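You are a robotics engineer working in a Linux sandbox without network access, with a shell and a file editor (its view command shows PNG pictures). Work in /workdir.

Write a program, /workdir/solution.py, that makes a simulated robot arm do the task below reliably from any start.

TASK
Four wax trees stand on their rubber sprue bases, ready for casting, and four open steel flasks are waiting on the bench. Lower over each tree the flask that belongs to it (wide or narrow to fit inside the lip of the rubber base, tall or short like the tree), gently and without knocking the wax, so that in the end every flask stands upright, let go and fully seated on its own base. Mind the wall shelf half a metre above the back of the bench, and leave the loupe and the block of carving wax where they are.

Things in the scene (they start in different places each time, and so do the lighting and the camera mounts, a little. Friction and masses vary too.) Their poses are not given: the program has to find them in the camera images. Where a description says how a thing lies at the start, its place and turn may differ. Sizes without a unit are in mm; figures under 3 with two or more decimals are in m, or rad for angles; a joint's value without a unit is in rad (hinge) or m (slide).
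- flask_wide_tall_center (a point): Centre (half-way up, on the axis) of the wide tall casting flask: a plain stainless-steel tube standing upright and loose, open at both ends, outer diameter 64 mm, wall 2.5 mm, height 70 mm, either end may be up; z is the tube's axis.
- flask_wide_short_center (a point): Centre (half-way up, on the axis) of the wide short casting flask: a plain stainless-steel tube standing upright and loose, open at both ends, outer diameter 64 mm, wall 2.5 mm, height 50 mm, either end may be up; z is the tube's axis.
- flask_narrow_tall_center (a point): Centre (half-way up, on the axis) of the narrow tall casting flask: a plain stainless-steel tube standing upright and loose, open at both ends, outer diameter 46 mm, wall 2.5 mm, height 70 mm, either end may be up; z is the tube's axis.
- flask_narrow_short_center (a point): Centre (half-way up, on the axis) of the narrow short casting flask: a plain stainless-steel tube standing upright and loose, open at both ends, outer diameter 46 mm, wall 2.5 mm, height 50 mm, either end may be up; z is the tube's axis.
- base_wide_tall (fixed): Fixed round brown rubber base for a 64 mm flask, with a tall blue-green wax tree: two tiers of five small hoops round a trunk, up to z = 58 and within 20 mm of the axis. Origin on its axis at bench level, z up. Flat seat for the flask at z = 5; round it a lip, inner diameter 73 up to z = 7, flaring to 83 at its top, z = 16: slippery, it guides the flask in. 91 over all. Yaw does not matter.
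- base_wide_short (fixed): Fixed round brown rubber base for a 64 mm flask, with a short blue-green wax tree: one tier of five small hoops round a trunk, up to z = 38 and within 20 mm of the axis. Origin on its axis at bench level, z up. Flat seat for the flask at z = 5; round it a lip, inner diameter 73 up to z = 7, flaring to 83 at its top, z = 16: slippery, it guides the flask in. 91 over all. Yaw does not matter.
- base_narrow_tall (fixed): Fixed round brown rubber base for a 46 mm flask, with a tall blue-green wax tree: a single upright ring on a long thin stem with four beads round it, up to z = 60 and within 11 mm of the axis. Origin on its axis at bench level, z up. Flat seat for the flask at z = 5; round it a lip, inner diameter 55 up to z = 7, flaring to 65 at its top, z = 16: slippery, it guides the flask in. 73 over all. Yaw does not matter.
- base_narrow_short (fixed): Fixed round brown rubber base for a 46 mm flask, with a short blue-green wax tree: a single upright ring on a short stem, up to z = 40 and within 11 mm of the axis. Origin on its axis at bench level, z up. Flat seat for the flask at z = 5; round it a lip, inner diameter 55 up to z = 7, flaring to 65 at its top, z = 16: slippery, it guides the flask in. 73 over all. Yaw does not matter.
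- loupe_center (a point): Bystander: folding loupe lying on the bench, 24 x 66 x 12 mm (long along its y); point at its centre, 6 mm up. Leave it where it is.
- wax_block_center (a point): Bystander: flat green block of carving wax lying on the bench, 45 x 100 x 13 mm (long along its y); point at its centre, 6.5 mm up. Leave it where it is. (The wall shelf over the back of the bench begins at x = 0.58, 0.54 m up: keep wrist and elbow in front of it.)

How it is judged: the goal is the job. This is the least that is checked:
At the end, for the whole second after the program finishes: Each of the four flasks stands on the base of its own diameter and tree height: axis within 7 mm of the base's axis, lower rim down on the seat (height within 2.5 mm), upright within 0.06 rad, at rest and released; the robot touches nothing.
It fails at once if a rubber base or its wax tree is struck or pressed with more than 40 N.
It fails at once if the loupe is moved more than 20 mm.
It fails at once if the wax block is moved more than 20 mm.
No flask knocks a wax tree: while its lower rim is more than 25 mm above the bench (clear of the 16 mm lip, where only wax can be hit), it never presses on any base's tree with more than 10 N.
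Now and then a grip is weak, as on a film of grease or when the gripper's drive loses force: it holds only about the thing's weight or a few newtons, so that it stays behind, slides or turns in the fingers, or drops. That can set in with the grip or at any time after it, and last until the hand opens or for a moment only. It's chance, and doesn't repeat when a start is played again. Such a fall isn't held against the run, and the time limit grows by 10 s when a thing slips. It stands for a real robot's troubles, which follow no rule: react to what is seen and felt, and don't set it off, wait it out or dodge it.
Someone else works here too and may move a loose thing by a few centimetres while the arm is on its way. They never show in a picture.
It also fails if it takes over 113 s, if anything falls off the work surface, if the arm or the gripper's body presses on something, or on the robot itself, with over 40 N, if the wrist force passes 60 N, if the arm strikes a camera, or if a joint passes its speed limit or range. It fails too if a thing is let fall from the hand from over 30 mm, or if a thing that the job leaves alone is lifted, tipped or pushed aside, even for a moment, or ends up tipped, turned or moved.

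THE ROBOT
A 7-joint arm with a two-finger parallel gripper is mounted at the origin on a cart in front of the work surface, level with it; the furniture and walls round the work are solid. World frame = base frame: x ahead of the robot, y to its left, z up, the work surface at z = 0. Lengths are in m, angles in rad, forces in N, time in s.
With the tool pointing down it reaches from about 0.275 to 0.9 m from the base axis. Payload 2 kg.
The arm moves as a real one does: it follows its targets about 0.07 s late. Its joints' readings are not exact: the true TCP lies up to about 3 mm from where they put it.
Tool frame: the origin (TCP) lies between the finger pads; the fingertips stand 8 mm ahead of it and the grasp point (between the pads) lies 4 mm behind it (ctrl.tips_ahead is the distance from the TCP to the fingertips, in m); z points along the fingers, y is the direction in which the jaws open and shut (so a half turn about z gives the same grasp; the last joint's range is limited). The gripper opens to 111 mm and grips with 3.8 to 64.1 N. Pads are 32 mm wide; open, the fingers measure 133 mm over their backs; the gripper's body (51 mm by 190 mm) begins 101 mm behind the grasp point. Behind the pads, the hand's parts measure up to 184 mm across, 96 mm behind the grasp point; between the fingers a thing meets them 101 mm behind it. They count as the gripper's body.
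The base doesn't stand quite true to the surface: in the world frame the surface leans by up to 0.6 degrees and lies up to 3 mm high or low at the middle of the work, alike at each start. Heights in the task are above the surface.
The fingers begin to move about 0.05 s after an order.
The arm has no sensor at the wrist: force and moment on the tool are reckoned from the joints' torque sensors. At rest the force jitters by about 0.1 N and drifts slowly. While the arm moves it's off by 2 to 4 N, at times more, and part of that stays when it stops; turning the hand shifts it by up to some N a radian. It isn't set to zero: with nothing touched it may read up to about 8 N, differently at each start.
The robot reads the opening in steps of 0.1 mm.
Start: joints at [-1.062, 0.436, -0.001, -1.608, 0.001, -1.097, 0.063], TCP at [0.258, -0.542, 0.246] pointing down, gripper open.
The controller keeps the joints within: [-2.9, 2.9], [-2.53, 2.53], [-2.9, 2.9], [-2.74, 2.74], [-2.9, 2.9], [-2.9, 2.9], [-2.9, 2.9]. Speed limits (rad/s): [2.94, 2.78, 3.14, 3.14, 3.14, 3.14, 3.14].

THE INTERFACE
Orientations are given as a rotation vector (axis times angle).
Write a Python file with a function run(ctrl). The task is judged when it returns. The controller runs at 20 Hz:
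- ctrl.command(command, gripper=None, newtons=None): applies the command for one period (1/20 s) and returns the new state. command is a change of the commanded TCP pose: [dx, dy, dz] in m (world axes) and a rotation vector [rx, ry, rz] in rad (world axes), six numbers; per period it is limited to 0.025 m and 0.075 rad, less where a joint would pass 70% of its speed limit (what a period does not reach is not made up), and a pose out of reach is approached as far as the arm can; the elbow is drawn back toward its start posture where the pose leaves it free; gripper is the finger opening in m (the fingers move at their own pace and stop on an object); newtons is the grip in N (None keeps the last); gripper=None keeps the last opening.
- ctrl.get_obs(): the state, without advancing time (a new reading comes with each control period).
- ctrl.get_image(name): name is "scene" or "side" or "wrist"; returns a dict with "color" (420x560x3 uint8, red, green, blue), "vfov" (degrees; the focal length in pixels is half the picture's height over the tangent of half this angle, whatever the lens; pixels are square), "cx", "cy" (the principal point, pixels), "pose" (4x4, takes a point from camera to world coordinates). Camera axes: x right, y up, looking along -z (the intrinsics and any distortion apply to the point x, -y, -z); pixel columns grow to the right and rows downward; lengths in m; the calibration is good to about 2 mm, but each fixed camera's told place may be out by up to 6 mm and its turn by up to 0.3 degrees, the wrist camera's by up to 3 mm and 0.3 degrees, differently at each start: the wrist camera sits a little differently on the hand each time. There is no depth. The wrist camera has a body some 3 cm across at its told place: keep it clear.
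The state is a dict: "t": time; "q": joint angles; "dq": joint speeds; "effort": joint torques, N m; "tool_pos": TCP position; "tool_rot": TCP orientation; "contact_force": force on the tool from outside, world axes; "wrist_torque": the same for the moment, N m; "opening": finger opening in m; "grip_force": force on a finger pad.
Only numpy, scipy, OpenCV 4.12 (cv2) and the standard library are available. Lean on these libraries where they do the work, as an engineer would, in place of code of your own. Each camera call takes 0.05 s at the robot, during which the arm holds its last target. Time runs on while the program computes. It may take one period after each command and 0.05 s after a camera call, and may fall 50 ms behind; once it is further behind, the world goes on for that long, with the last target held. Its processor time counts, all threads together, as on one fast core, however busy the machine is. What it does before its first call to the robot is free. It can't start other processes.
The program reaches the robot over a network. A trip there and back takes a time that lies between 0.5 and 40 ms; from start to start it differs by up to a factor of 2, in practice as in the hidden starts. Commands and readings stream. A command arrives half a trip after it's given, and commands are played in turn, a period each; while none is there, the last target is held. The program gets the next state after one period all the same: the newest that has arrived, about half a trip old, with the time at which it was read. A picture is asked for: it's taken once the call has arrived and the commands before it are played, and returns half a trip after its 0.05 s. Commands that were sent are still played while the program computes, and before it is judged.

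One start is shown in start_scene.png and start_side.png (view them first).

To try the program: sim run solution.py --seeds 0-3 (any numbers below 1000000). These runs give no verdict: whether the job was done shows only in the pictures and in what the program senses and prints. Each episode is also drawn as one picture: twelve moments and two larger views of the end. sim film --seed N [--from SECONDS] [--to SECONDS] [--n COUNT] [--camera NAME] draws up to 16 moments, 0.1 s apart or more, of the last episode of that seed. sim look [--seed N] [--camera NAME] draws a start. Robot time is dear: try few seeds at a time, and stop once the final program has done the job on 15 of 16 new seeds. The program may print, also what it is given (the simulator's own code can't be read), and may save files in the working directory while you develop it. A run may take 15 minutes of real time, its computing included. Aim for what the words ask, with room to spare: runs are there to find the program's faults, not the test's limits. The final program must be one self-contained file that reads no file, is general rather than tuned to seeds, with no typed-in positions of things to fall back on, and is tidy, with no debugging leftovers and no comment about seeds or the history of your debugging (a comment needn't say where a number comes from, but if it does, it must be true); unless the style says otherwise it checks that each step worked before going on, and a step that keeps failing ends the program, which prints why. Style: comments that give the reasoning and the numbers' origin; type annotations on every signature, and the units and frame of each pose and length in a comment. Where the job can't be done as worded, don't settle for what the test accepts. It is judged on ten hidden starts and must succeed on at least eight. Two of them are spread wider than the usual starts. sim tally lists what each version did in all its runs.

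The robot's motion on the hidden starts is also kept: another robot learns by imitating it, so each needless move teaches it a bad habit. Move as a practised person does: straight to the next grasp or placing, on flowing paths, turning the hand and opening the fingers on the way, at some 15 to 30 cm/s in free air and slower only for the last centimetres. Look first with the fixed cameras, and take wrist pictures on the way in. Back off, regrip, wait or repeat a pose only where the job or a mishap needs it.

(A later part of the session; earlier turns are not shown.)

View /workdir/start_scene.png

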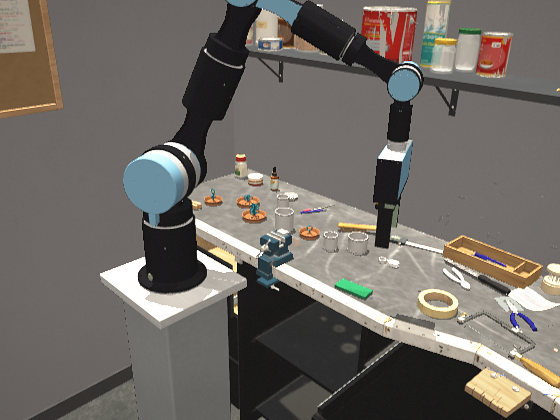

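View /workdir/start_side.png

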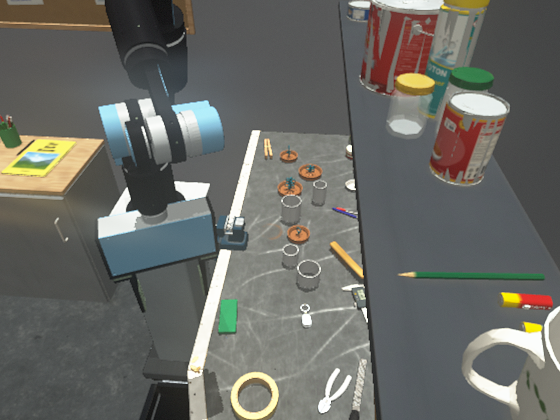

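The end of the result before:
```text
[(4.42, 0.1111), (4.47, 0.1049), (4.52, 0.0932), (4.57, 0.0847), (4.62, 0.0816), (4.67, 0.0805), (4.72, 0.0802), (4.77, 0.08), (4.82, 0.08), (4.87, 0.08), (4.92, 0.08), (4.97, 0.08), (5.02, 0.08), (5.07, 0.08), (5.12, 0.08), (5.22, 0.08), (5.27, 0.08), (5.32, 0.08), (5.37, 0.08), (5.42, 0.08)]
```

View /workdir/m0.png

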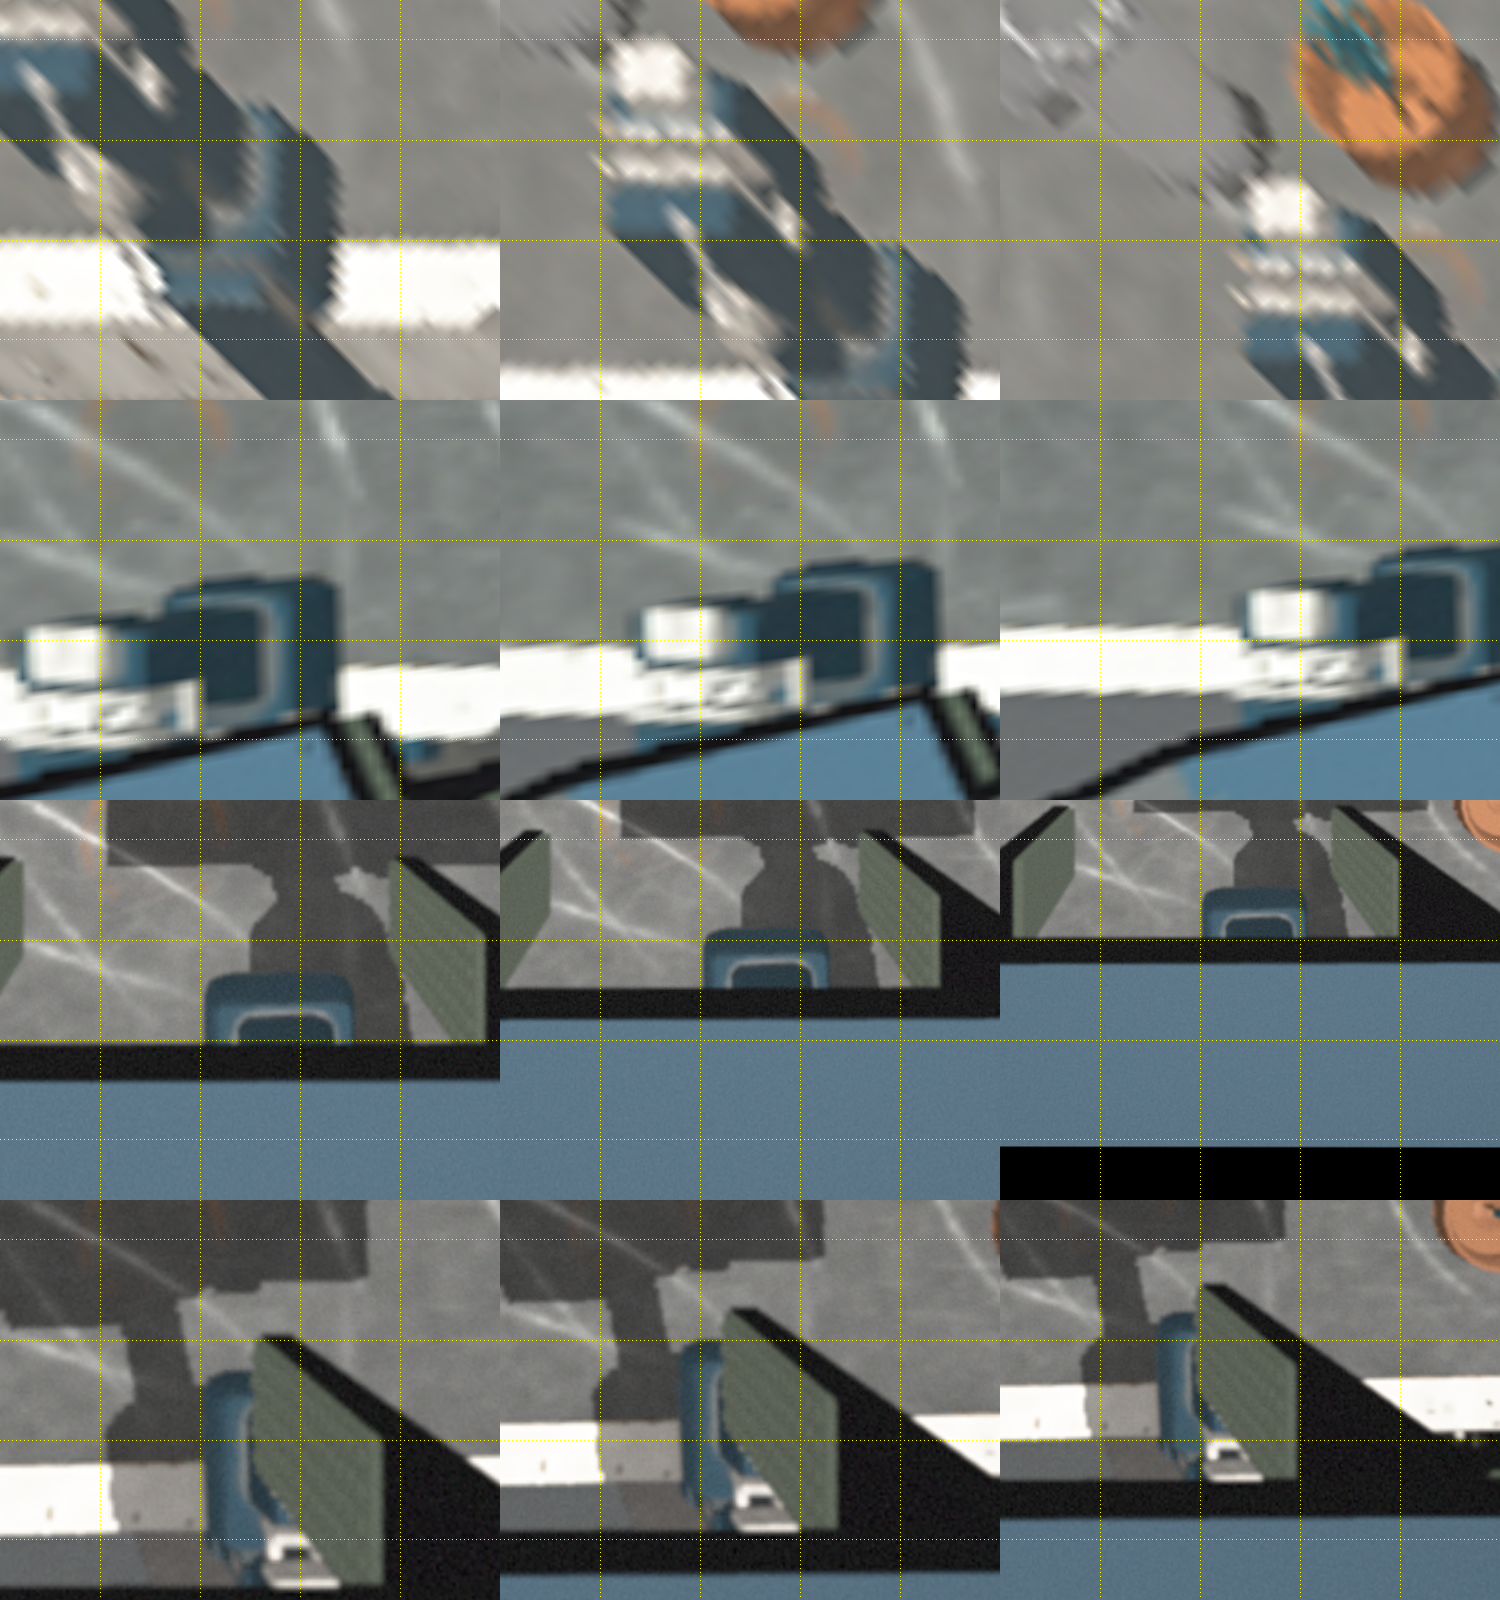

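```bash
cd /workdir; cat > solution.py <<'E'
"""Lower each of four steel casting flasks over its own wax tree.

Plan: the two fixed cameras say roughly where everything is. On the way to each
grasp and each placing, wrist pictures are matched against edge models of the
flasks and bases. The held flask and its base are measured with the same camera
from nearly the same pose, so errors of the camera mount and of the joint
readings cancel. The last millimetres of a placing go by touch.

Units: m, rad, s, N. Positions are in the world frame unless a comment says
"tool frame"; pixels are (column, row). A hand pose is the 5-vector
(x, y, z, yaw, pitch) of the TCP: at yaw = pitch = 0 the fingers point down,
the jaws open along world y and the wrist camera is on the +x side.
"""
from __future__ import annotations

import itertools
from dataclasses import dataclass, field
from functools import cached_property
from typing import Any, Callable, Iterable, Sequence

import cv2
import numpy as np
from scipy import ndimage
from scipy.optimize import linear_sum_assignment
from scipy.spatial.transform import Rotation

Array = np.ndarray
Edges = tuple[Array, Array]  # points on a model's visible edges and unit tangents there

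UP = np.array([0.0, 0.0, 1.0])
PERIOD = 0.05  # s, the controller runs at 20 Hz

# Sizes from the task description (m).
WALL = 0.0025
SEAT = 0.005
LIP_TOP = 0.016
TREE_TOP = 0.060
TIPS_AHEAD = 0.008
FINGER_THICKNESS = 0.011  # (133 mm over the backs - 111 mm opening) / 2
PAD_HALF_WIDTH = 0.016
MAX_OPENING = 0.111

# The part of the bench that is searched (m): its width in front of the shelf, its length within reach.
AREA_X, AREA_Y = (0.27, 0.59), (-0.56, 0.58)
GRID_STEP = 0.004
# The vise clamped to the bench's front edge, triangulated from the cameras (m): a circle round it; it is 95 mm high.
VISE_XY, VISE_RADIUS = np.array([0.29, -0.14]), 0.06

# TCP height for travel (m). The wrist joint is 0.347 above the TCP and some 0.045 in radius,
# so at this height it passes under the shelf (0.54) wherever the hand is.
CRUISE_Z = 0.132
SHELF_SAFE_X = 0.45  # m: up to here the wrist is in front of the shelf at any height
VISE_HOP = 0.035  # m: extra height that takes a carried flask 30 mm over the vise
SPEED = 0.28  # m/s in free air
TURN_SPEED = 1.0  # rad/s
CREEP_SPEED = 0.018  # m/s: the arm answers some 0.15 s late, so it overruns a touch by under 3 mm
GRIP = 16.0  # N: six times the weight of the heaviest flask
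JAW_MARGIN = 0.011  # m between each open pad and the flask
MAX_TRIES = 5  # per flask


class Mishap(Exception):
    """A step did not work; the flask concerned is looked for and fetched anew."""


@dataclass(frozen=True)
class Kind:
    """One size of flask, with the base that belongs to it."""

    name: str
    radius: float  # m, outer
    height: float  # m

    @property
    def base_radius(self) -> float:
        """Outer radius of the base's lip (m): 91 for a 64 flask, 73 for a 46 one."""
        return self.radius + 0.0135

    @property
    def tall(self) -> bool:
        return self.height > 0.06

    @property
    def grasp_height(self) -> float:
        """TCP above the lower rim (m). The fingertips then end 12 mm or more above the
        lip when the flask is seated, and the flask's centre hangs below the pads' centre."""
        return 0.039 if self.tall else 0.031


KINDS = (Kind("wide tall", 0.032, 0.070), Kind("wide short", 0.032, 0.050),
         Kind("narrow tall", 0.023, 0.070), Kind("narrow short", 0.023, 0.050))


@dataclass(frozen=True)
class Tube:
    """A flask's pose: centre (m) and unit axis, in the world frame or, when held, the tool frame."""

    kind: Kind
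    centre: Array
    axis: Array

    @property
    def foot(self) -> Array:
        """Centre of the lower rim (m, same frame)."""
        return self.centre - self.axis * self.kind.height / 2

    @property
    def tilt(self) -> float:
        """Angle between the axis and the frame's z line (rad)."""
        return float(np.arccos(min(1.0, abs(self.axis[2]))))

    def moved(self, frame: Array) -> Tube:
        """The same flask after the 4x4 transform `frame`."""
        return Tube(self.kind, frame[:3, :3] @ self.centre + frame[:3, 3], frame[:3, :3] @ self.axis)


def unit(v: Array) -> Array:
    return v / (np.linalg.norm(v, axis=-1, keepdims=True) + 1e-12)


def apart(a: Array, b: Array) -> Array:
    """Horizontal distance (m) between points, or arrays of points."""
    return np.hypot(a[..., 0] - b[..., 0], a[..., 1] - b[..., 1])


def standing(kind: Kind, foot: Array) -> Tube:
    """A flask upright with its lower rim's centre at `foot` (m)."""
    return Tube(kind, foot + UP * kind.height / 2, UP)


# ------------------------------------------------------------------------------------------ pictures


class View:
    """One picture with its camera model and the images derived from it."""

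    def __init__(self, shot: dict[str, Any]) -> None:
        self.rgb = np.ascontiguousarray(shot["color"])
        self.focal = self.rgb.shape[0] / 2 / np.tan(np.radians(shot["vfov"]) / 2)  # pixels
        lens = np.array([[self.focal, 0, -shot["cx"]], [0, -self.focal, -shot["cy"]], [0, 0, -1]])
        self.pose = np.asarray(shot["pose"])  # camera to world
        self.eye = self.pose[:3, 3]
        self.matrix = lens @ self.pose[:3, :3].T  # offset from the eye to homogeneous pixel
        self.clear = np.ones(self.rgb.shape[:2], np.float32)  # 0 where the hand is in the way
        self.tool = np.eye(4)  # tool to world when a wrist picture was taken

    def project(self, points: Array) -> Array:
        q = (points - self.eye) @ self.matrix.T
        return q[..., :2] / np.maximum(q[..., 2:], 1e-3)

    def project_copies(self, offsets: Array, places: Array) -> Array:
        """Pixels [place, offset] of a set of points (m, relative) copied to many places (m)."""
        a = (offsets @ self.matrix.T).astype(np.float32)
        b = ((places - self.eye) @ self.matrix.T).astype(np.float32)
        scale = 1 / np.maximum(b[:, 2:] + a[:, 2], 1e-3)
        return np.dstack([(b[:, :1] + a[:, 0]) * scale, (b[:, 1:2] + a[:, 1]) * scale])

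    def normals(self, edges: Edges) -> Array:
        """Unit normals, in the picture, of model edges."""
        points, tangents = edges
        return unit(self.project(points + 1e-4 * tangents) - self.project(points))[:, ::-1] * (1, -1)

    def hide(self, points: Array) -> None:
        """Marks what lies behind the convex hull of `points` (m) as not seen."""
        cv2.fillConvexPoly(self.clear, cv2.convexHull(self.project(points).astype(np.int32)), 0.0)

    def hide_hand(self, opening: float) -> None:
        """Hides the gripper's body and fingers: boxes in the tool frame (m), a little oversize."""
        boxes = [((-0.021, 0.021), (-0.1, 0.1), (-0.15, -0.1))]
        for side in (-1, 1):
            across = (side * (opening / 2 - 0.001), side * (opening / 2 + FINGER_THICKNESS + 0.003))
            boxes.append(((-0.018, 0.018), across, (-0.1, TIPS_AHEAD + 0.001)))
        for box in boxes:
            self.hide(np.array(list(itertools.product(*box))) @ self.tool[:3, :3].T + self.tool[:3, 3])

    @cached_property
    def tone(self) -> Array:
        """Log colour, in which an edge is as strong in shadow as in the light."""
        return cv2.GaussianBlur(cv2.LUT(self.rgb, np.log(np.arange(256, dtype=np.float32) + 30)), (0, 0), 0.6)

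    @cached_property
    def redness(self) -> Array:
        """Log of red over blue: steps at a base's outline but hardly at a shadow's."""
        return self.tone[..., 0] - self.tone[..., 2]

    @cached_property
    def hsv(self) -> Array:
        return cv2.cvtColor(self.rgb, cv2.COLOR_RGB2HSV)

    @cached_property
    def rubber(self) -> Array:
        return (cv2.inRange(self.hsv, (4, 70, 40), (15, 255, 255)) > 0) * self.clear

    @cached_property
    def wax(self) -> Array:
        return (cv2.inRange(self.hsv, (75, 45, 30), (100, 255, 255)) > 0) * self.clear

    @cached_property
    def coloured(self) -> Array:
        """1 where the colour is too saturated for steel."""
        return (self.hsv[..., 1] > 60).astype(np.float32)

    @cached_property
    def edge_field(self) -> Array:
        """Edge direction as a doubled angle (cos, sin), fading out for weak edges.
        Doubling drops the sign: with the lighting, steel is lighter or darker than the bench."""
        grey = cv2.cvtColor(self.tone, cv2.COLOR_RGB2GRAY)
        gx, gy = cv2.Sobel(grey, -1, 1, 0, scale=1 / 8), cv2.Sobel(grey, -1, 0, 1, scale=1 / 8)
        weight = self.clear / (gx * gx + gy * gy + 0.025 ** 2)
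        return cv2.merge([(gx * gx - gy * gy) * weight, 2 * gx * gy * weight])


def sample(image: Array, pixels: Array) -> Array:
    """The image's values at an [n, m, 2] array of pixels; 0 outside it."""
    return cv2.remap(image, pixels.astype(np.float32, copy=False), None, cv2.INTER_LINEAR)


def grid(xs: Sequence[float], ys: Sequence[float], step: float) -> Array:
    """[row, column, xyz] points (m) on the bench, rows along y."""
    x, y = np.meshgrid(np.arange(*xs, step), np.arange(*ys, step))
    return np.dstack([x, y, np.zeros_like(x)])


def peaks(score: Array, places: Array, count: int, spacing: float) -> list[tuple[float, Array]]:
    """The `count` best (score, place) pairs that are `spacing` (m) apart, best first."""
    score, places, found = score.ravel().copy(), places.reshape(-1, 3), []
    for _ in range(count):
        best = int(score.argmax())
        found.append((float(score[best]), places[best]))
        score[((places[:, :2] - places[best, :2]) ** 2) @ np.ones(2) < spacing ** 2] = -9.0
    return found


def best_near(score: Array, places: Array, site: Array, reach: float) -> tuple[float, Array]:
    """The best (score, place) within `reach` (m) of `site`."""
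    near = apart(places, site) < reach
    best = score[near].argmax()
    return float(score[near][best]), places[near][best]


def best_layout(maps: Array, places: Array, spacing: float) -> list[Array]:
    """One place (m) for each score map, each at a site of its own, with the best total score."""
    sites = peaks(maps.max(0), places, len(maps) + 2, spacing)
    options = [[best_near(score, places, site, spacing / 2) for _, site in sites] for score in maps]
    _, chosen = linear_sum_assignment([[score for score, _ in row] for row in options], maximize=True)
    return [row[i][1] for row, i in zip(options, chosen)]


# --------------------------------------------------------------------------------------- edge models


def spokes(axis: Array, to_eye: Array, count: int) -> Array:
    """`count` unit vectors round `axis`, symmetric about the direction to the camera."""
    side = unit(np.cross(axis, to_eye))
    angle = (np.arange(count)[:, None] + 0.5) * 2 * np.pi / count
    return np.cos(angle) * np.cross(side, axis) + np.sin(angle) * side


def tube_edges(tube: Tube, eye: Array, count: int) -> Edges:
    """The edges of a flask that a camera at `eye` (m) sees, with `count` points to a full circle."""
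    radius, height, bore = tube.kind.radius, tube.kind.height, tube.kind.radius - WALL
    to_eye = eye - tube.centre
    axis = tube.axis if to_eye @ tube.axis > 0 else -tube.axis
    half, rise = axis * height / 2, to_eye @ axis
    aside = to_eye - rise * axis
    out = spokes(axis, to_eye, count)
    facing = out @ aside > radius
    near_end = np.full(count, rise > height / 2)
    # The far end's inner edge shows where its line of sight leaves through the near opening.
    leaving = bore * out + (aside - bore * out) * height / (rise + height / 2)
    arcs = [(half, radius, near_end | facing), (half, bore, near_end), (-half, radius, facing),
            (-half, bore, near_end & (np.linalg.norm(leaving, axis=1) < bore - 0.001))]
    points = [tube.centre + end + r * out[seen] for end, r, seen in arcs]
    tangents = [np.cross(axis, out)[seen] for _, _, seen in arcs]
    distance = np.linalg.norm(aside)
    if distance > 1.5 * radius:  # the two flanks, with points as dense in the picture as on the rims
        steps = max(2, int(count * height / (2 * np.pi * radius) * distance / np.hypot(distance, rise)))
        along = ((np.arange(steps)[:, None] + 0.5) / steps * 2 - 1) * half
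        cos = radius / distance
        for sin in np.sqrt(1 - cos ** 2) * np.array([-1, 1]):
            points.append(tube.centre + along + cos * (cos * aside + sin * np.cross(axis, aside)))
            tangents.append(np.tile(axis, (steps, 1)))
    return np.vstack(points), np.vstack(tangents)


def base_outline(radius: float, foot: Array, eye: Array, count: int) -> Edges:
    """Silhouette of a base at `foot` (m): the lip's top, and on the near side its bottom, 3 mm narrower."""
    inset = 0.003
    out = spokes(UP, eye - foot, count)
    top = foot + LIP_TOP * UP + radius * out
    near = (out * (eye - top)).sum(1) / (eye - top)[:, 2] * LIP_TOP > inset
    return np.where(near[:, None], foot + (radius - inset) * out, top), np.cross(UP, out)


def edge_support(view: View, edge_field: Array, edges: Edges, origin: Array, places: Array) -> Array:
    """For a model drawn at `origin` and copied to each of `places` (m): how well (up to 1) the
    picture's edges run along it. A model more than half hidden is marked down."""
    nx, ny = view.normals(edges).T
    wanted = np.c_[nx * nx - ny * ny, 2 * nx * ny].astype(np.float32).ravel()
    pixels = view.project_copies(edges[0] - origin, places)
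    seen = np.maximum(sample(view.clear, pixels).sum(1), len(nx) / 2)
    return sample(edge_field, pixels).reshape(len(places), -1) @ wanted / seen


def flask_score(view: View, kind: Kind, feet: Array) -> Array:
    """How much the picture looks like this flask standing at each of `feet` (m, close together)."""
    middle = feet.mean(0)
    tube = standing(kind, middle)
    edges = tube_edges(tube, view.eye, 16)
    body = tube.centre + 0.7 * (edges[0][::3] - tube.centre)
    tinted = sample(view.coloured, view.project_copies(body - middle, feet)).mean(1)
    return edge_support(view, view.edge_field, edges, middle, feet) - 0.6 * tinted


def base_score(view: View, kind: Kind, feet: Array) -> Array:
    """How much the picture looks like a base of this width at each of `feet` (m, close together):
    rubber just inside its outline and none just outside."""
    middle = feet.mean(0)

    def share(image: Array, radius: float) -> Array:
        pixels = view.project_copies(base_outline(radius, middle, view.eye, 16)[0] - middle, feet)
        return sample(image, pixels).sum(1) / np.maximum(sample(view.clear, pixels).sum(1), 6)

    return (0.7 * share(view.rubber, kind.base_radius - 0.005) - share(view.rubber, kind.base_radius + 0.005)
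            + 0.3 * share(np.maximum(view.rubber, view.wax), kind.base_radius / 2))


def score_maps(scorer: Callable[[View, Kind, Array], Array], view: View, kinds: Iterable[Kind],
               places: Array) -> Array:
    """[kind, row, column] scores over a grid, in strips within which a thing looks alike."""
    return np.array([np.vstack([scorer(view, kind, strip.reshape(-1, 3)).reshape(strip.shape[:2])
                                for strip in np.array_split(places, 10)]) for kind in kinds])


@dataclass(frozen=True)
class Match:
    """Result of laying a model on a picture."""

    shift: Array  # m
    turn: Array  # rotation vector about the pivot
    score: float  # share of the seen edge points that found an edge
    seen: float  # share of the edge points that are neither hidden nor outside the picture


def match_edges(view: View, image: Array, edges: Edges, pivot: Array, shifts: Sequence[Array],
                turns: Sequence[Array] = ()) -> Match:
    """Moves model edges onto the picture's. `shifts` (m) and `turns` (rad, about `pivot`) are the
    free motions, each as long as its search range. All combinations are tried first, because a
    rim's two edges are only 3 pixels apart and a local fit could pair them up wrongly."""
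    pixels = view.project(edges[0])
    seen = sample(view.clear, pixels[None])[0] > 0.99
    if seen.sum() < 12:
        return Match(np.zeros(3), np.zeros(3), 0.0, 0.0)
    points, pixels, normals = edges[0][seen], pixels[seen], view.normals(edges)[seen]
    offsets = np.arange(-10, 10.1, 0.5)  # pixels along each normal
    profiles = np.atleast_3d(sample(image, pixels[:, None] + normals[:, None] * offsets[:, None]))
    slope = (np.gradient(profiles, 0.5, axis=1) ** 2).mean(2)
    crests = (slope == ndimage.maximum_filter1d(slope, 3, axis=1)) * slope / (slope + 0.03 ** 2)
    crests[:, [0, -1]] = 0
    motions = [*shifts, *(np.cross(turn, points - pivot) for turn in turns)]
    jacobian = 100 * np.stack([((view.project(points + m / 100) - pixels) * normals).sum(1) for m in motions], 1)

    def nearness(miss: Array) -> Array:
        return np.exp(-0.5 * (miss / 0.7) ** 2)

    support = np.minimum(crests @ nearness(offsets[:, None] - offsets), 1)
    trials = np.stack(np.meshgrid(*[np.linspace(-1, 1, 7)] * len(motions)), -1).reshape(-1, len(motions))
    cells = np.clip(np.rint((trials @ jacobian.T - offsets[0]) * 2).astype(int), 0, len(offsets) - 1)
    move = trials[support[np.arange(len(points)), cells].sum(1).argmax()]
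    for _ in range(6):  # damped least squares towards the nearest crests
        miss = offsets - (jacobian @ move)[:, None]
        weight = crests * nearness(miss)
        normal = (jacobian.T * weight.sum(1)) @ jacobian + np.eye(len(move))
        move = move + np.linalg.solve(normal, jacobian.T @ (weight * miss).sum(1))
    return Match(move[:len(shifts)] @ np.array(shifts), move[len(shifts):] @ np.reshape(turns, (-1, 3)),
                 float(np.minimum(weight.sum(1), 1).mean()), float(seen.mean()))


def free_shifts(view: View, point: Array, reach: float) -> list[Array]:
    """Search ranges (m): `reach` sideways, and 6 mm of height along the line of sight."""
    ray = view.eye - point
    return [np.array([reach, 0, 0]), np.array([0, reach, 0]), 0.006 * ray / ray[2]]


def fit_tube(view: View, tube: Tube, turns: Sequence[Array] = ()) -> tuple[Match, Tube]:
    """Refines a flask's pose that is right to about 3 mm."""
    for reach in (0.003, 0.001):
        top = tube.centre + tube.axis * tube.kind.height / 2
        match = match_edges(view, view.tone, tube_edges(tube, view.eye, 40), top, free_shifts(view, top, reach), turns)
        axis = Rotation.from_rotvec(match.turn).apply(tube.axis)
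        tube = Tube(tube.kind, top + match.shift - axis * tube.kind.height / 2, axis)
        if match.score < 0.35:
            break
    return match, tube


def is_flask(match: Match) -> bool:
    """In test pictures flasks scored 0.54 and up, other things up to 0.48 if partly hidden."""
    return match.score > 0.5 and match.seen > 0.5


def find_standing(view: View) -> list[Tube]:
    """The upright flasks in a wrist picture. Grey rings are the candidates; a ring's size at
    the two possible heights, and the rest of the tube, tell which flask it is."""
    places = grid(AREA_X, AREA_Y, 0.003) + 0.06 * UP  # midway between the two heights
    places = places[sample(view.clear, view.project(places)) > 0]
    if len(places) == 0:
        return []
    grey_edges = cv2.GaussianBlur(view.edge_field, (0, 0), 1.5) * (1 - view.coloured)[..., None]
    middle, found = places.mean(0), []
    out = spokes(UP, view.eye - middle, 20)
    for pair in (KINDS[:2], KINDS[2:]):
        rim = (middle + (pair[0].radius - WALL / 2) * out, np.cross(UP, out))
        rings = peaks(edge_support(view, grey_edges, rim, middle, places), places, 4, 0.02)
        for (support, place), kind in itertools.product(rings, pair):
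            if support > 0.35:
                top = view.eye + (place - view.eye) * (kind.height - view.eye[2]) / (place[2] - view.eye[2])
                match, tube = fit_tube(view, standing(kind, top - kind.height * UP))
                if is_flask(match) and -0.010 < tube.foot[2] < 0.010 + SEAT:
                    found.append((match.score, tube))
    kept: list[Tube] = []
    for _, tube in sorted(found, key=lambda item: -item[0]):
        if all(tube.kind != other.kind and apart(tube.centre, other.centre) > 0.04 for other in kept):
            kept.append(tube)
    return kept


def find_held(view: View, held: Tube) -> Tube | None:
    """The flask between the pads (tool frame), starting from where it was last. It can only have
    slid along the pads or turned about the jaws' axis, so that is where a failed fit looks next."""
    turns = [0.06 * view.tool[:3, 1]]
    match, tube = fit_tube(view, held.moved(view.tool), turns)
    if match.score < 0.5:
        slides = np.array([(x, 0, z) for x in np.arange(-0.02, 0.021, 0.002) for z in np.arange(-0.01, 0.04, 0.003)])
        guesses = []
        for angle in np.arange(-0.6, 0.61, 0.1):
            turned = Tube(held.kind, held.centre, np.array([np.sin(angle), 0, -np.cos(angle)])).moved(view.tool)
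            places = turned.centre + slides @ view.tool[:3, :3].T
            support = edge_support(view, view.edge_field, tube_edges(turned, view.eye, 24), turned.centre, places)
            guesses.append((support.max(), Tube(held.kind, places[support.argmax()], turned.axis)))
        guesses.sort(key=lambda item: -item[0])
        match, tube = max((fit_tube(view, guess, turns) for _, guess in guesses[:3]), key=lambda fit: fit[0].score)
    return tube.moved(np.linalg.inv(view.tool)) if match.score > 0.45 else None


# ------------------------------------------------------------------------------- what is on the bench


@dataclass
class Base:
    """A rubber base and the evidence on it so far."""

    width: Kind  # either kind of its width
    foot: Array  # m, on its axis at bench level
    measured: bool = False  # by the wrist camera
    levels: list[tuple[float, float]] = field(default_factory=list)  # (bench height in m, weight)
    trees: list[tuple[float, float]] = field(default_factory=list)  # (height of the wax's centroid in m, weight)

    @property
    def tree_height(self) -> float:
        """Height of the wax's centroid (m): about 27 mm on a short tree, 38 mm on a tall one."""
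        heights, weights = np.array([(0.032, 1e-3), *self.trees]).T
        return float(np.average(np.clip(heights, 0.024, 0.040), weights=weights))

    def measure_tree(self, view: View, foot: Array, error: float) -> None:
        """Notes how far up the axis the wax appears, for a base at `foot`, known to `error` (both m)."""
        low, high = view.project(np.array([foot + 0.008 * UP, foot + TREE_TOP * UP]))
        distance = np.linalg.norm(view.eye - foot)
        region = np.zeros(view.wax.shape, np.uint8)
        girth = 2 * (self.width.radius - 0.012) * view.focal / distance  # pixels
        cv2.line(region, np.rint(low).astype(int), np.rint(high).astype(int), 1, int(girth) + 3)
        pixels = cv2.findNonZero(region)
        if pixels is None or sample(view.clear, pixels + 0.5).mean() < 0.9:
            return
        wax = pixels[sample(view.wax, pixels) > 0]
        if len(wax) >= 3:
            share = (wax.mean(0) - low) @ (high - low) / ((high - low) @ (high - low))
            slant = apart(view.eye, foot) / distance  # from straight above, height doesn't show
            self.trees.append((0.008 + share * (TREE_TOP - 0.008), (slant * 0.001 / error) ** 2))

    def measure(self, view: View) -> Array | None:
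        """Fits the outline in a wrist picture and returns the foot (m) as this picture has it."""
        reach = 0.009 if self.measured else 0.036
        feet = grid((-reach, reach), (-reach, reach), 0.003).reshape(-1, 3) + self.foot
        score = base_score(view, self.width, feet)
        if score.max() < 0.55:
            return None
        foot = feet[score > score.max() - 0.03].mean(0)
        for reach in (0.004, 0.001):
            outline = base_outline(self.width.base_radius, foot, view.eye, 60)
            match = match_edges(view, view.redness, outline, foot, free_shifts(view, foot, reach))
            foot = foot + match.shift
        if match.score < 0.65 or match.seen < 0.4 or abs(foot[2]) > 0.015:
            return None
        # Height comes from apparent size: best for a whole outline, close by and straight below.
        self.levels.append((foot[2], match.seen ** 4 / np.linalg.norm(view.eye - foot) ** 6))
        level = np.average([z for z, _ in self.levels], weights=[w for _, w in self.levels])
        self.foot = foot + (view.eye - foot) * (level - foot[2]) / (view.eye[2] - foot[2])
        self.measured = True
        return foot


class Bench:
    """Where the bases and flasks are: guessed from the fixed cameras, confirmed by the wrist camera."""

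    def __init__(self, views: Sequence[View]) -> None:
        self.places = grid(AREA_X, AREA_Y, GRID_STEP)
        bases = [score_maps(base_score, view, KINDS[::2], self.places) for view in views]
        flasks = [score_maps(flask_score, view, KINDS, self.places) for view in views]

        # The cameras' mount errors shift their maps by up to 2 cm each; the bases bring them into line.
        first, second = (np.maximum(maps.max(0), 0) ** 2 for maps in bases)
        slack = 12  # grid cells
        overlap = cv2.matchTemplate(np.pad(first, slack), second, cv2.TM_CCORR)
        offset = np.array(cv2.minMaxLoc(overlap)[3]) - slack
        moves = (-(offset // 2), offset - offset // 2)  # grid cells in x, y

        def fuse(both: Iterable[Array]) -> Array:
            """Leans to the better score, since a thing may be hidden from one camera."""
            a, b = (ndimage.shift(maps, (0, dy, dx), order=0) for maps, (dx, dy) in zip(both, moves))
            return 0.7 * np.maximum(a, b) + 0.3 * np.minimum(a, b)

        feet = best_layout(fuse(bases)[[0, 0, 1, 1]], self.places, 0.06)
        self.bases = [Base(kind, foot) for kind, foot in zip(KINDS, feet)]
        for (i, base), (view, maps, move) in itertools.product(enumerate(self.bases), zip(views, bases, moves)):
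            _, foot = best_near(maps[i // 2], self.places, base.foot[:2] - move * GRID_STEP, 0.01)
            base.measure_tree(view, foot, 0.003)
        # One cell of slack between the cameras; the plain scores keep the peaks sharp.
        self.likely = fuse(ndimage.maximum_filter(maps, (1, 3, 3)) for maps in flasks) + 0.1 * fuse(flasks)
        self.searched = np.zeros(self.places.shape[:2], bool)  # cells the wrist camera has had in plain view
        self.flasks: dict[Kind, Tube] = {}  # seen by the wrist camera
        self.seated: set[Kind] = set()

    def base(self, kind: Kind) -> Base:
        """Of the two bases of its width, the one with the taller or the shorter tree."""
        pair = [base for base in self.bases if base.width.radius == kind.radius]
        return (max if kind.tall else min)(pair, key=lambda base: base.tree_height)

    def sites(self) -> dict[Kind, Array]:
        """Each flask's place (m): as last seen, or else the likeliest one not yet searched."""
        sites = {kind: tube.centre for kind, tube in self.flasks.items()}
        missing = [kind for kind in KINDS if kind not in sites]
        if missing:
            taken = self.searched.copy()
            for place in [*sites.values(), *(base.foot for base in self.bases)]:
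                taken |= apart(self.places, place) < 0.055
            maps = self.likely[[KINDS.index(kind) for kind in missing]] - taken
            sites.update(zip(missing, best_layout(maps, self.places, 0.05)))
        return sites

    def obstacles(self, skip: Kind) -> Array:
        """Rows (x, y, radius) in m of what the fingers must miss when they hold flask `skip`."""
        rows = [(*site[:2], kind.radius) for kind, site in self.sites().items() if kind != skip]
        rows += [(*base.foot[:2], base.width.radius + 0.005) for base in self.bases if base is not self.base(skip)]
        return np.array([*rows, (*VISE_XY, VISE_RADIUS)])

    def update(self, view: View, held: Kind | None = None) -> tuple[dict[Kind, Tube], dict[Kind, Array]]:
        """Takes in a wrist picture; returns the flasks and the bases' feet (m) found in it."""
        tubes = {tube.kind: tube for tube in find_standing(view) if tube.kind != held}
        self.flasks.update(tubes)
        feet = {}
        for kind, base in [(kind, self.base(kind)) for kind in KINDS]:
            foot = base.measure(view)
            if foot is not None:
                feet[kind] = foot
                if all(apart(tube.centre, foot) > 0.06 for tube in self.flasks.values()):
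                    base.measure_tree(view, foot, 0.001)
        # In plain view: 60 pixels, a flask's radius and a wrong guess's error, from anything that hides.
        room = cv2.distanceTransform(np.pad(self.clear_bytes(view), 1), cv2.DIST_L2, 3)[1:-1, 1:-1]
        self.searched |= sample(room, view.project(self.places + 0.06 * UP)) > 60
        return tubes, feet

    @staticmethod
    def clear_bytes(view: View) -> Array:
        return view.clear.astype(np.uint8)


# --------------------------------------------------------------------------------------------- motion


def hand_rotation(pose: Array) -> Rotation:
    return Rotation.from_euler("ZYX", [pose[3], pose[4], np.pi])


@dataclass(frozen=True)
class Stroke:
    """A straight change of the hand pose whose speed rises and falls in cosine ramps."""

    change: Array  # 5-vector
    start: float  # s on the arm's clock
    duration: float  # s
    ramp: float  # s

    @property
    def end(self) -> float:
        return self.start + self.duration

    def done(self, time: float) -> Array:
        """The part of the change that is made by `time`."""
        def travel(t: float) -> float:
            if t >= self.ramp:
                return t - self.ramp / 2
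            return max(0.0, t / 2 - self.ramp / (2 * np.pi) * np.sin(np.pi * max(t, 0.0) / self.ramp))

        span = self.duration - self.ramp
        return self.change * (travel(time - self.start) - travel(time - self.start - span)) / span


class Arm:
    """Plays strokes added on top of one another: overlapping them rounds the corners of a path,
    and a correction is one more stroke that blends into the motion under way."""

    def __init__(self, ctrl: Any) -> None:
        self.ctrl = ctrl
        self.state = ctrl.get_obs()
        rotation = Rotation.from_rotvec(self.state["tool_rot"])
        self.pose = np.r_[self.state["tool_pos"], rotation.as_euler("ZYX")[:2]]  # as commanded
        self.origin = self.pose.copy()  # the pose that the strokes add to
        self.strokes: list[Stroke] = []
        self.clock = 0.0  # s; stands still while a picture is taken
        self.opening = float(self.state["opening"])  # m, as commanded
        self.force = GRIP
        self.watch: Callable[[], None] | None = None  # called after every period
        shot = ctrl.get_image("wrist")
        tool = np.eye(4)
        tool[:3, :3], tool[:3, 3] = rotation.as_matrix(), self.state["tool_pos"]
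        self.tool_in_camera = np.linalg.inv(shot["pose"]) @ tool  # the arm is at rest, so the two poses agree
        self.first_view = self.wrist_view(shot)

    def wrist_view(self, shot: dict[str, Any]) -> View:
        view = View(shot)
        view.tool = view.pose @ self.tool_in_camera
        view.hide_hand(self.state["opening"])
        return view

    def look(self) -> View:
        return self.wrist_view(self.ctrl.get_image("wrist"))

    def at(self, time: float) -> Array:
        return self.origin + sum((stroke.done(time) for stroke in self.strokes), np.zeros(5))

    @property
    def end(self) -> float:
        return max([self.clock, *(stroke.end for stroke in self.strokes)])

    @property
    def goal(self) -> Array:
        return self.at(self.end)

    def add(self, change: Array, start: float | None = None, speed: float = SPEED, until: float = 0.0) -> Stroke:
        """Adds a stroke that begins at `start` (default: now) and ends no sooner than `until`."""
        start = self.clock if start is None else max(start, self.clock)
        length = max(np.linalg.norm(change[:3]), np.abs(change[3:]).max() * speed / TURN_SPEED)
        ramp = float(np.clip(np.sqrt(length / 0.6), 0.1, 0.5))  # 0.6 m/s2 on average
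        duration = max(2 * ramp, length / speed + ramp, until - start)
        self.strokes.append(Stroke(change, start, duration, max(ramp, min(0.5, duration / 2))))
        return self.strokes[-1]

    def rise(self, height: float, start: float | None = None, speed: float = SPEED) -> Stroke:
        """Adds a vertical stroke of `height` (m, negative for down)."""
        return self.add(np.array([0, 0, height, 0, 0]), start, speed)

    def tick(self, rate: float = 1.0) -> None:
        self.clock += rate * PERIOD
        target = self.at(self.clock)
        turn = (hand_rotation(target) * hand_rotation(self.pose).inv()).as_rotvec()
        self.state = self.ctrl.command(np.r_[target[:3] - self.pose[:3], turn], self.opening, self.force)
        self.pose = target
        self.origin = self.origin + sum((s.change for s in self.strokes if s.end <= self.clock), np.zeros(5))
        self.strokes = [stroke for stroke in self.strokes if stroke.end > self.clock]
        if self.watch:
            self.watch()

    def run_to(self, time: float) -> None:
        while self.clock < time - 1e-6:
            self.tick()

    def stop(self) -> None:
        """Drops the rest of the motion at once."""
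        self.origin, self.strokes = self.pose.copy(), []

    def brake(self) -> None:
        """Slows to a halt along the path within 0.2 s."""
        for rate in (0.8, 0.55, 0.3, 0.1):
            self.tick(rate)
        self.stop()


# ------------------------------------------------------------------------------------------------ job


def jaw_yaw(kind: Kind, site: Array, obstacles: Array, present: float) -> float:
    """Yaw (rad) at which the open fingers have room round a flask at `site` (m). Where there is a
    choice it stays near the present yaw, and near 0, where the wrist camera sees along the bench."""
    yaws = np.r_[present, np.linspace(-1.6, 1.6, 33)]
    back = kind.radius + JAW_MARGIN + FINGER_THICKNESS
    dx, dy = (obstacles[:, :2] - site[:2]).T
    cos, sin = np.cos(yaws)[:, None], np.sin(yaws)[:, None]
    beside = np.maximum(np.abs(cos * dx + sin * dy) - PAD_HALF_WIDTH, 0)
    behind = np.maximum(np.abs(cos * dy - sin * dx) - back, 0)
    room = (np.hypot(beside, behind) - obstacles[:, 2]).min(1)
    cost = np.abs(yaws - present) + 1.5 * np.maximum(np.abs(yaws) - 0.3, 0) + 400 * np.maximum(0.012 - room, 0)
    return float(yaws[cost.argmin()])


class Job:
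    """Fetches and seats the flasks one by one."""

    def __init__(self, ctrl: Any) -> None:
        views = [View(ctrl.get_image(name)) for name in ("side", "scene")]
        self.arm = Arm(ctrl)
        self.bench = Bench(views)
        self.bench.update(self.arm.first_view)
        self.held: Tube | None = None  # tool frame

    def say(self, text: str) -> None:
        print(f"{self.arm.state['t']:5.1f} s  {text}")

    def next_kind(self) -> Kind:
        """The first flask of the order with the shortest empty runs."""
        sites = self.bench.sites()

        def empty_runs(order: Sequence[Kind]) -> float:
            starts = [self.arm.pose, *(self.bench.base(kind).foot for kind in order)]
            return sum(float(apart(start, sites[kind])) for start, kind in zip(starts, order))

        return min(itertools.permutations(k for k in KINDS if k not in self.bench.seated), key=empty_runs)[0]

    def steer(self, xy: Array, yaw: float, start: float | None = None, until: float = 0.0) -> float:
        """Bends the path so that it ends over `xy` (m) at `yaw`; returns the time of arrival."""
        goal = self.arm.goal
        return self.arm.add(np.r_[xy[:2] - goal[:2], 0, yaw - goal[3], -goal[4]], start, until=until).end

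    def approach(self, kind: Kind) -> Tube:
        """Travels to above a flask, looking on the way; returns it with the last 0.3 s still to go."""
        arm, bench = self.arm, self.bench
        site = bench.sites()[kind]
        drop = arm.goal[2] - CRUISE_Z
        if abs(drop) > 0.001:
            arm.rise(-drop)
        arm.opening = 2 * (kind.radius + JAW_MARGIN)
        arrival = self.steer(site, jaw_yaw(kind, site, bench.obstacles(kind), arm.goal[3]))
        for _ in range(8):
            far = arrival - arm.clock > 1.3
            arm.run_to(arrival - (0.95 if far else 0.3))
            tubes, _ = bench.update(arm.look())
            # The fixed cameras may have mistaken which flask stands here; any unseated one will do.
            here = [k for k, tube in tubes.items() if k not in bench.seated and apart(tube.centre, site) < 0.04]
            if kind not in tubes and here:
                kind = here[0]
            elif kind not in tubes and not far:
                bench.flasks.pop(kind, None)
            site = bench.sites()[kind]
            arm.opening = 2 * (kind.radius + JAW_MARGIN)
            arrival = self.steer(site, jaw_yaw(kind, site, bench.obstacles(kind), arm.goal[3]), until=arrival)
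            if kind in tubes and not far and apart(arm.pose, site) < 0.05 and arrival - arm.clock < 0.45:
                return tubes[kind]
        raise Mishap(f"the {kind.name} flask was not found")

    def grasp(self, tube: Tube) -> None:
        arm, kind = self.arm, tube.kind
        down = arm.rise(tube.foot[2] + kind.grasp_height - arm.goal[2], arm.end - 0.3, speed=0.16)
        arm.run_to(down.end)
        arm.opening = 2 * kind.radius - 0.02
        for _ in range(12):
            arm.tick()
            if arm.state["grip_force"] > 0.6 * GRIP:
                break
        if abs(arm.state["opening"] - 2 * kind.radius) > 0.003:
            raise Mishap(f"the fingers closed to {1000 * arm.state['opening']:.0f} mm on the {kind.name} flask")
        view = arm.look()
        self.held = tube.moved(np.linalg.inv(view.tool))
        self.held = find_held(view, self.held) or self.held
        del self.bench.flasks[kind]
        self.say(f"holding {kind.name} {np.round(self.held.foot * 1000, 1)} {np.round(self.held.axis, 3)}")

    def check_grip(self) -> None:
        if self.arm.state["opening"] < 2 * self.held.kind.radius - 0.005:
            raise Mishap(f"the {self.held.kind.name} flask slipped out of the fingers")

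    def look_carrying(self) -> None:
        view = self.arm.look()
        found = find_held(view, self.held)
        self.held = found or self.held
        tube = self.held.moved(view.tool)
        out = spokes(tube.axis, view.eye - tube.centre, 24) * (tube.kind.radius + 0.002)
        view.hide(np.vstack([tube.foot + out, tube.foot + tube.axis * tube.kind.height + out]))
        _, feet = self.bench.update(view, tube.kind)
        self.say(f"  held {found is not None} {np.round(self.held.foot * 1000, 1)} {np.round(self.held.axis, 3)} base {np.round(feet.get(tube.kind, 0) * 1000, 1)}")

    def over(self, foot: Array, yaw: float) -> Array:
        """TCP position (m) that puts the held flask's lower rim at `foot` (m) at this yaw."""
        return foot - hand_rotation(np.array([0, 0, 0, yaw, 0])).apply(self.held.foot)

    def carry(self) -> None:
        arm, bench, kind = self.arm, self.bench, self.held.kind
        arm.watch = self.check_grip
        lift = arm.rise(CRUISE_Z - arm.goal[2])

        def aim(start: float | None = None, until: float = 0.0) -> float:
            foot = bench.base(kind).foot
            yaw = jaw_yaw(kind, foot, bench.obstacles(kind), arm.goal[3])
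            return self.steer(self.over(foot, yaw), yaw, start, until)

        arrival = aim(lift.end - 0.4)
        arm.run_to(lift.end - 0.25)
        self.look_carrying()
        for _ in range(8):
            far = arrival - arm.clock > 1.3
            arm.run_to(arrival - (0.95 if far else 0.2))
            self.look_carrying()
            arrival = aim(until=arrival)
            if not far and bench.base(kind).measured and arrival - arm.clock < 0.35:
                return
        raise Mishap(f"the base for the {kind.name} flask was not found")

    def lower(self) -> None:
        arm, kind = self.arm, self.held.kind
        seat = self.over(self.bench.base(kind).foot + SEAT * UP, arm.goal[3])[2]
        down = arm.rise(seat + 0.007 - arm.goal[2], arm.end - 0.2, speed=0.13)
        creep = Stroke(np.array([0, 0, -0.015, 0, 0]), down.end - 0.2, 0.015 / CREEP_SPEED + 0.1, 0.1)
        arm.strokes.append(creep)
        forces = []
        while arm.clock < creep.end:
            arm.tick()
            forces.append(arm.state["contact_force"][2])
            if arm.clock > down.end - 0.2 and forces[-1] - np.median(forces[-8:]) > 3.5:
                break
        arm.stop()
        self.say(f"  touch at {1000 * (arm.state['tool_pos'][2] - seat):.1f} cmd {1000 * (arm.pose[2] - seat):.1f}  {np.round(forces[-12:], 1)}")

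    def release(self, kind: Kind) -> None:
        arm = self.arm
        arm.watch, self.held = None, None
        arm.opening = 2 * (kind.radius + JAW_MARGIN)
        for _ in range(12):
            arm.tick()
            if arm.state["opening"] > arm.opening - JAW_MARGIN:
                break
        up = arm.rise(CRUISE_Z - arm.goal[2])
        arm.run_to(up.end - 0.35)
        tubes, feet = self.bench.update(arm.look())
        if kind in tubes and kind in feet:
            self.say(f"  seated {np.round(1000 * (tubes[kind].foot - feet[kind]), 1)}")
            if apart(tubes[kind].foot, feet[kind]) < 0.007:
                self.bench.seated.add(kind)
        else:
            self.say(f"  unseen {kind in tubes} {kind in feet}")

    def run(self) -> None:
        for _ in range(8):
            if len(self.bench.seated) == 4:
                break
            kind = self.next_kind()
            try:
                tube = self.approach(kind)
                kind = tube.kind
                self.grasp(tube)
                self.carry()
                self.lower()
            except Mishap as mishap:
                self.say(str(mishap))
                self.arm.watch = None
                self.arm.brake()
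            self.release(kind)
        self.arm.run_to(self.arm.end)


def run(ctrl: Any) -> None:
    cv2.setNumThreads(1)
    Job(ctrl).run()
E
cat > mkdev.sh <<'E'
#!/bin/bash
# solution + recorder
cp solution.py dev.py
cat >> dev.py <<'P'

_run = run
def run(ctrl):
    import pickle, time, traceback, os, glob
    log=[]; ims=[]
    class Rec:
        tips_ahead=ctrl.tips_ahead
        def __init__(s): s.t=time.process_time()
        def get_obs(s): return ctrl.get_obs()
        def command(s,c,g=None,n=None):
            dt=time.process_time()-s.t; o=ctrl.command(c,g,n); log.append((np.array(c),g,o,dt)); s.t=time.process_time(); return o
        def get_image(s,n):
            b=ctrl.get_obs(); im=ctrl.get_image(n); d=dict(im); d.update(name=n,before=b,i=len(log)); ims.append(d); s.t=time.process_time(); return im
    try: _run(Rec())
    except Exception: traceback.print_exc(file=__import__('sys').stdout)
    finally:
        k=f'{time.time():.3f}'
        pickle.dump((log,ims),open(f'data/r{k}.pkl','wb')); print('log',k,'pics',len(ims),'slowest ms',np.round(sorted([l[3]*1000 for l in log])[-4:]))
P
E
chmod +x mkdev.sh; ./mkdev.sh; time sim run dev.py --seeds 0-0
```

```text
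seed 0: ran (37.4 s, 0.31 s of it while the program computed)
  peaks (forces smoothed over 0.04 s; joint_speed as a share of its limit): {'wrist_N': 31.45, 'joint_speed': 0.22}
  printed:
      3.0 s  holding narrow tall [-0.2 -0.  39.4] [-0.001 -0.    -1.   ]
      3.6 s    held True [-0.4  0.2 40.3] [ 0.006 -0.    -1.   ] base 0
      5.4 s    held True [-0.1  0.2 37.6] [ 0.008 -0.    -1.   ] base [398.4 202.1   1.9]
      6.2 s    held True [-0.4  0.  39.5] [ 0.003 -0.    -1.   ] base [399.8 201.7  -3.2]
      7.6 s    touch at 0.4 cmd -1.8  [-7.2 -6.8 -6.7 -6.7 -6.8 -6.7 -6.6 -6.8 -6.8 -6.6 -6.7 28.9]
      8.2 s    unseen True False
      9.5 s  holding narrow tall [-0.2  0.2 38.3] [ 0.01  -0.001 -1.   ]
     10.1 s    held True [-0.1  0.2 40.3] [ 0.004 -0.001 -1.   ] base [399.9 201.5  -2.2]
     10.1 s    held True [-0.2  0.1 40.1] [ 0.003 -0.001 -1.   ] base [399.9 201.5  -3.2]
     11.5 s    touch at 1.7 cmd -0.7  [-7.7 -7.9 -8.2 -7.7 -7.8 -7.6 -7.6 -7.5 -7.2 -7.4 -7.6 27.2]
     12.1 s    unseen True False
     13.4 s  holding narrow tall [-0.3  0.2 36.7] [ 0.017 -0.001 -1.   ]
     14.0 s    held True [-0.3  0.2 41.3] [ 0.004 -0.001 -1.   ] base [400.  201.5  -1.5]
     14.0 s    held True [-0.5  0.1 41.6] [ 0.008 -0.001 -1.   ] base [399.9 201.6  -2.2]
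     15.4 s    touch at 1.4 cmd -1.1  [-6.8 -7.5 -7.1 -6.9 -6.2 -6.3 -5.8 -5.8 -5.8 -6.  -6.1 29.8]
     16.0 s    unseen True False
     17.4 s  holding narrow tall [-0.6  0.1 37.5] [ 0.018 -0.001 -1.   ]
     17.9 s    held True [-0.8  0.1 41. ] [ 0.006 -0.001 -1.   ] base [399.9 201.5  -3. ]
     17.9 s    held True [-0.8  0.2 41.1] [ 0.005 -0.001 -1.   ] base [399.9 201.6  -3.1]
     19.4 s    touch at 1.2 cmd -0.9  [-7.3 -7.3 -7.4 -7.2 -7.1 -6.9 -6.5 -6.5 -6.6 -6.5 -6.8  0.2]
     20.0 s    unseen True False
     21.3 s  holding narrow tall [-0.6  0.3 37.3] [ 0.017 -0.001 -1.   ]
     21.9 s    held True [-0.8  0.1 41.2] [ 0.006 -0.001 -1.   ] base [399.9 201.6  -1.6]
     21.9 s    held True [-0.9  0.2 40.7] [ 0.006 -0.001 -1.   ] base [399.8 201.6  -2.6]
     23.3 s    touch at 1.5 cmd -0.9  [-8.1 -7.2 -7.3 -6.8 -6.4 -6.3 -5.8 -5.8 -5.8 -6.3 -5.9 23.9]
     23.9 s    unseen True False
     25.2 s  holding narrow tall [-0.7  0.2 38.6] [ 0.011 -0.001 -1.   ]
     25.8 s    held True [-1.   0.2 41.4] [ 0.005 -0.001 -1.   ] base [400.  201.6  -2. ]
     25.8 s    held True [-1.1  0.2 41.8] [ 0.007 -0.001 -1.   ] base [399.9 201.6  -2.9]
     27.2 s    touch at 0.3 cmd -2.0  [-7.8 -7.6 -7.3 -6.9 -6.9 -6.8 -6.7 -6.6 -6.8 -7.  -6.7 29.5]
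     27.8 s    unseen True False
     29.1 s  holding narrow tall [ 0.3  0.1 31.9] [ 0.021 -0.001 -1.   ]
     29.7 s    held True [-1.3  0.2 42.2] [ 0.008 -0.001 -1.   ] base [399.9 201.6  -2.5]
     29.7 s    held True [-0.9  0.1 40.4] [ 0.009 -0.001 -1.   ] base [400.  201.5  -1.7]
     31.1 s    touch at 1.5 cmd -0.8  [-6.7 -7.  -6.6 -6.2 -5.8 -5.3 -5.1 -5.1 -5.1 -5.2 -5.3 22. ]
     31.7 s    unseen True False
     33.0 s  holding narrow tall [-0.6  0.1 37.3] [ 0.014 -0.001 -1.   ]
     33.6 s    held True [-1.   0.2 41.2] [ 0.005 -0.001 -1.   ] base [399.9 201.4  -1.2]
     33.6 s    held True [-1.1 -0.  41.4] [ 0.009 -0.001 -1.   ] base [400.  201.7  -1.9]
     35.1 s    touch at 0.3 cmd -1.9  [-6.1 -6.4 -5.8 -4.9 -5.  -5.1 -5.1 -5.1 -5.5 -5.7 -5.6 29.5]
     35.7 s    unseen True False
    log 1799214835.333 pics 45 slowest ms [ 39.  40.  40. 302.]
seed 0 drawn, picture: /workdir/pics/film_5_0.png
1 run

real	1m9.790s
user	0m0.013s
sys	0m0.013s
```

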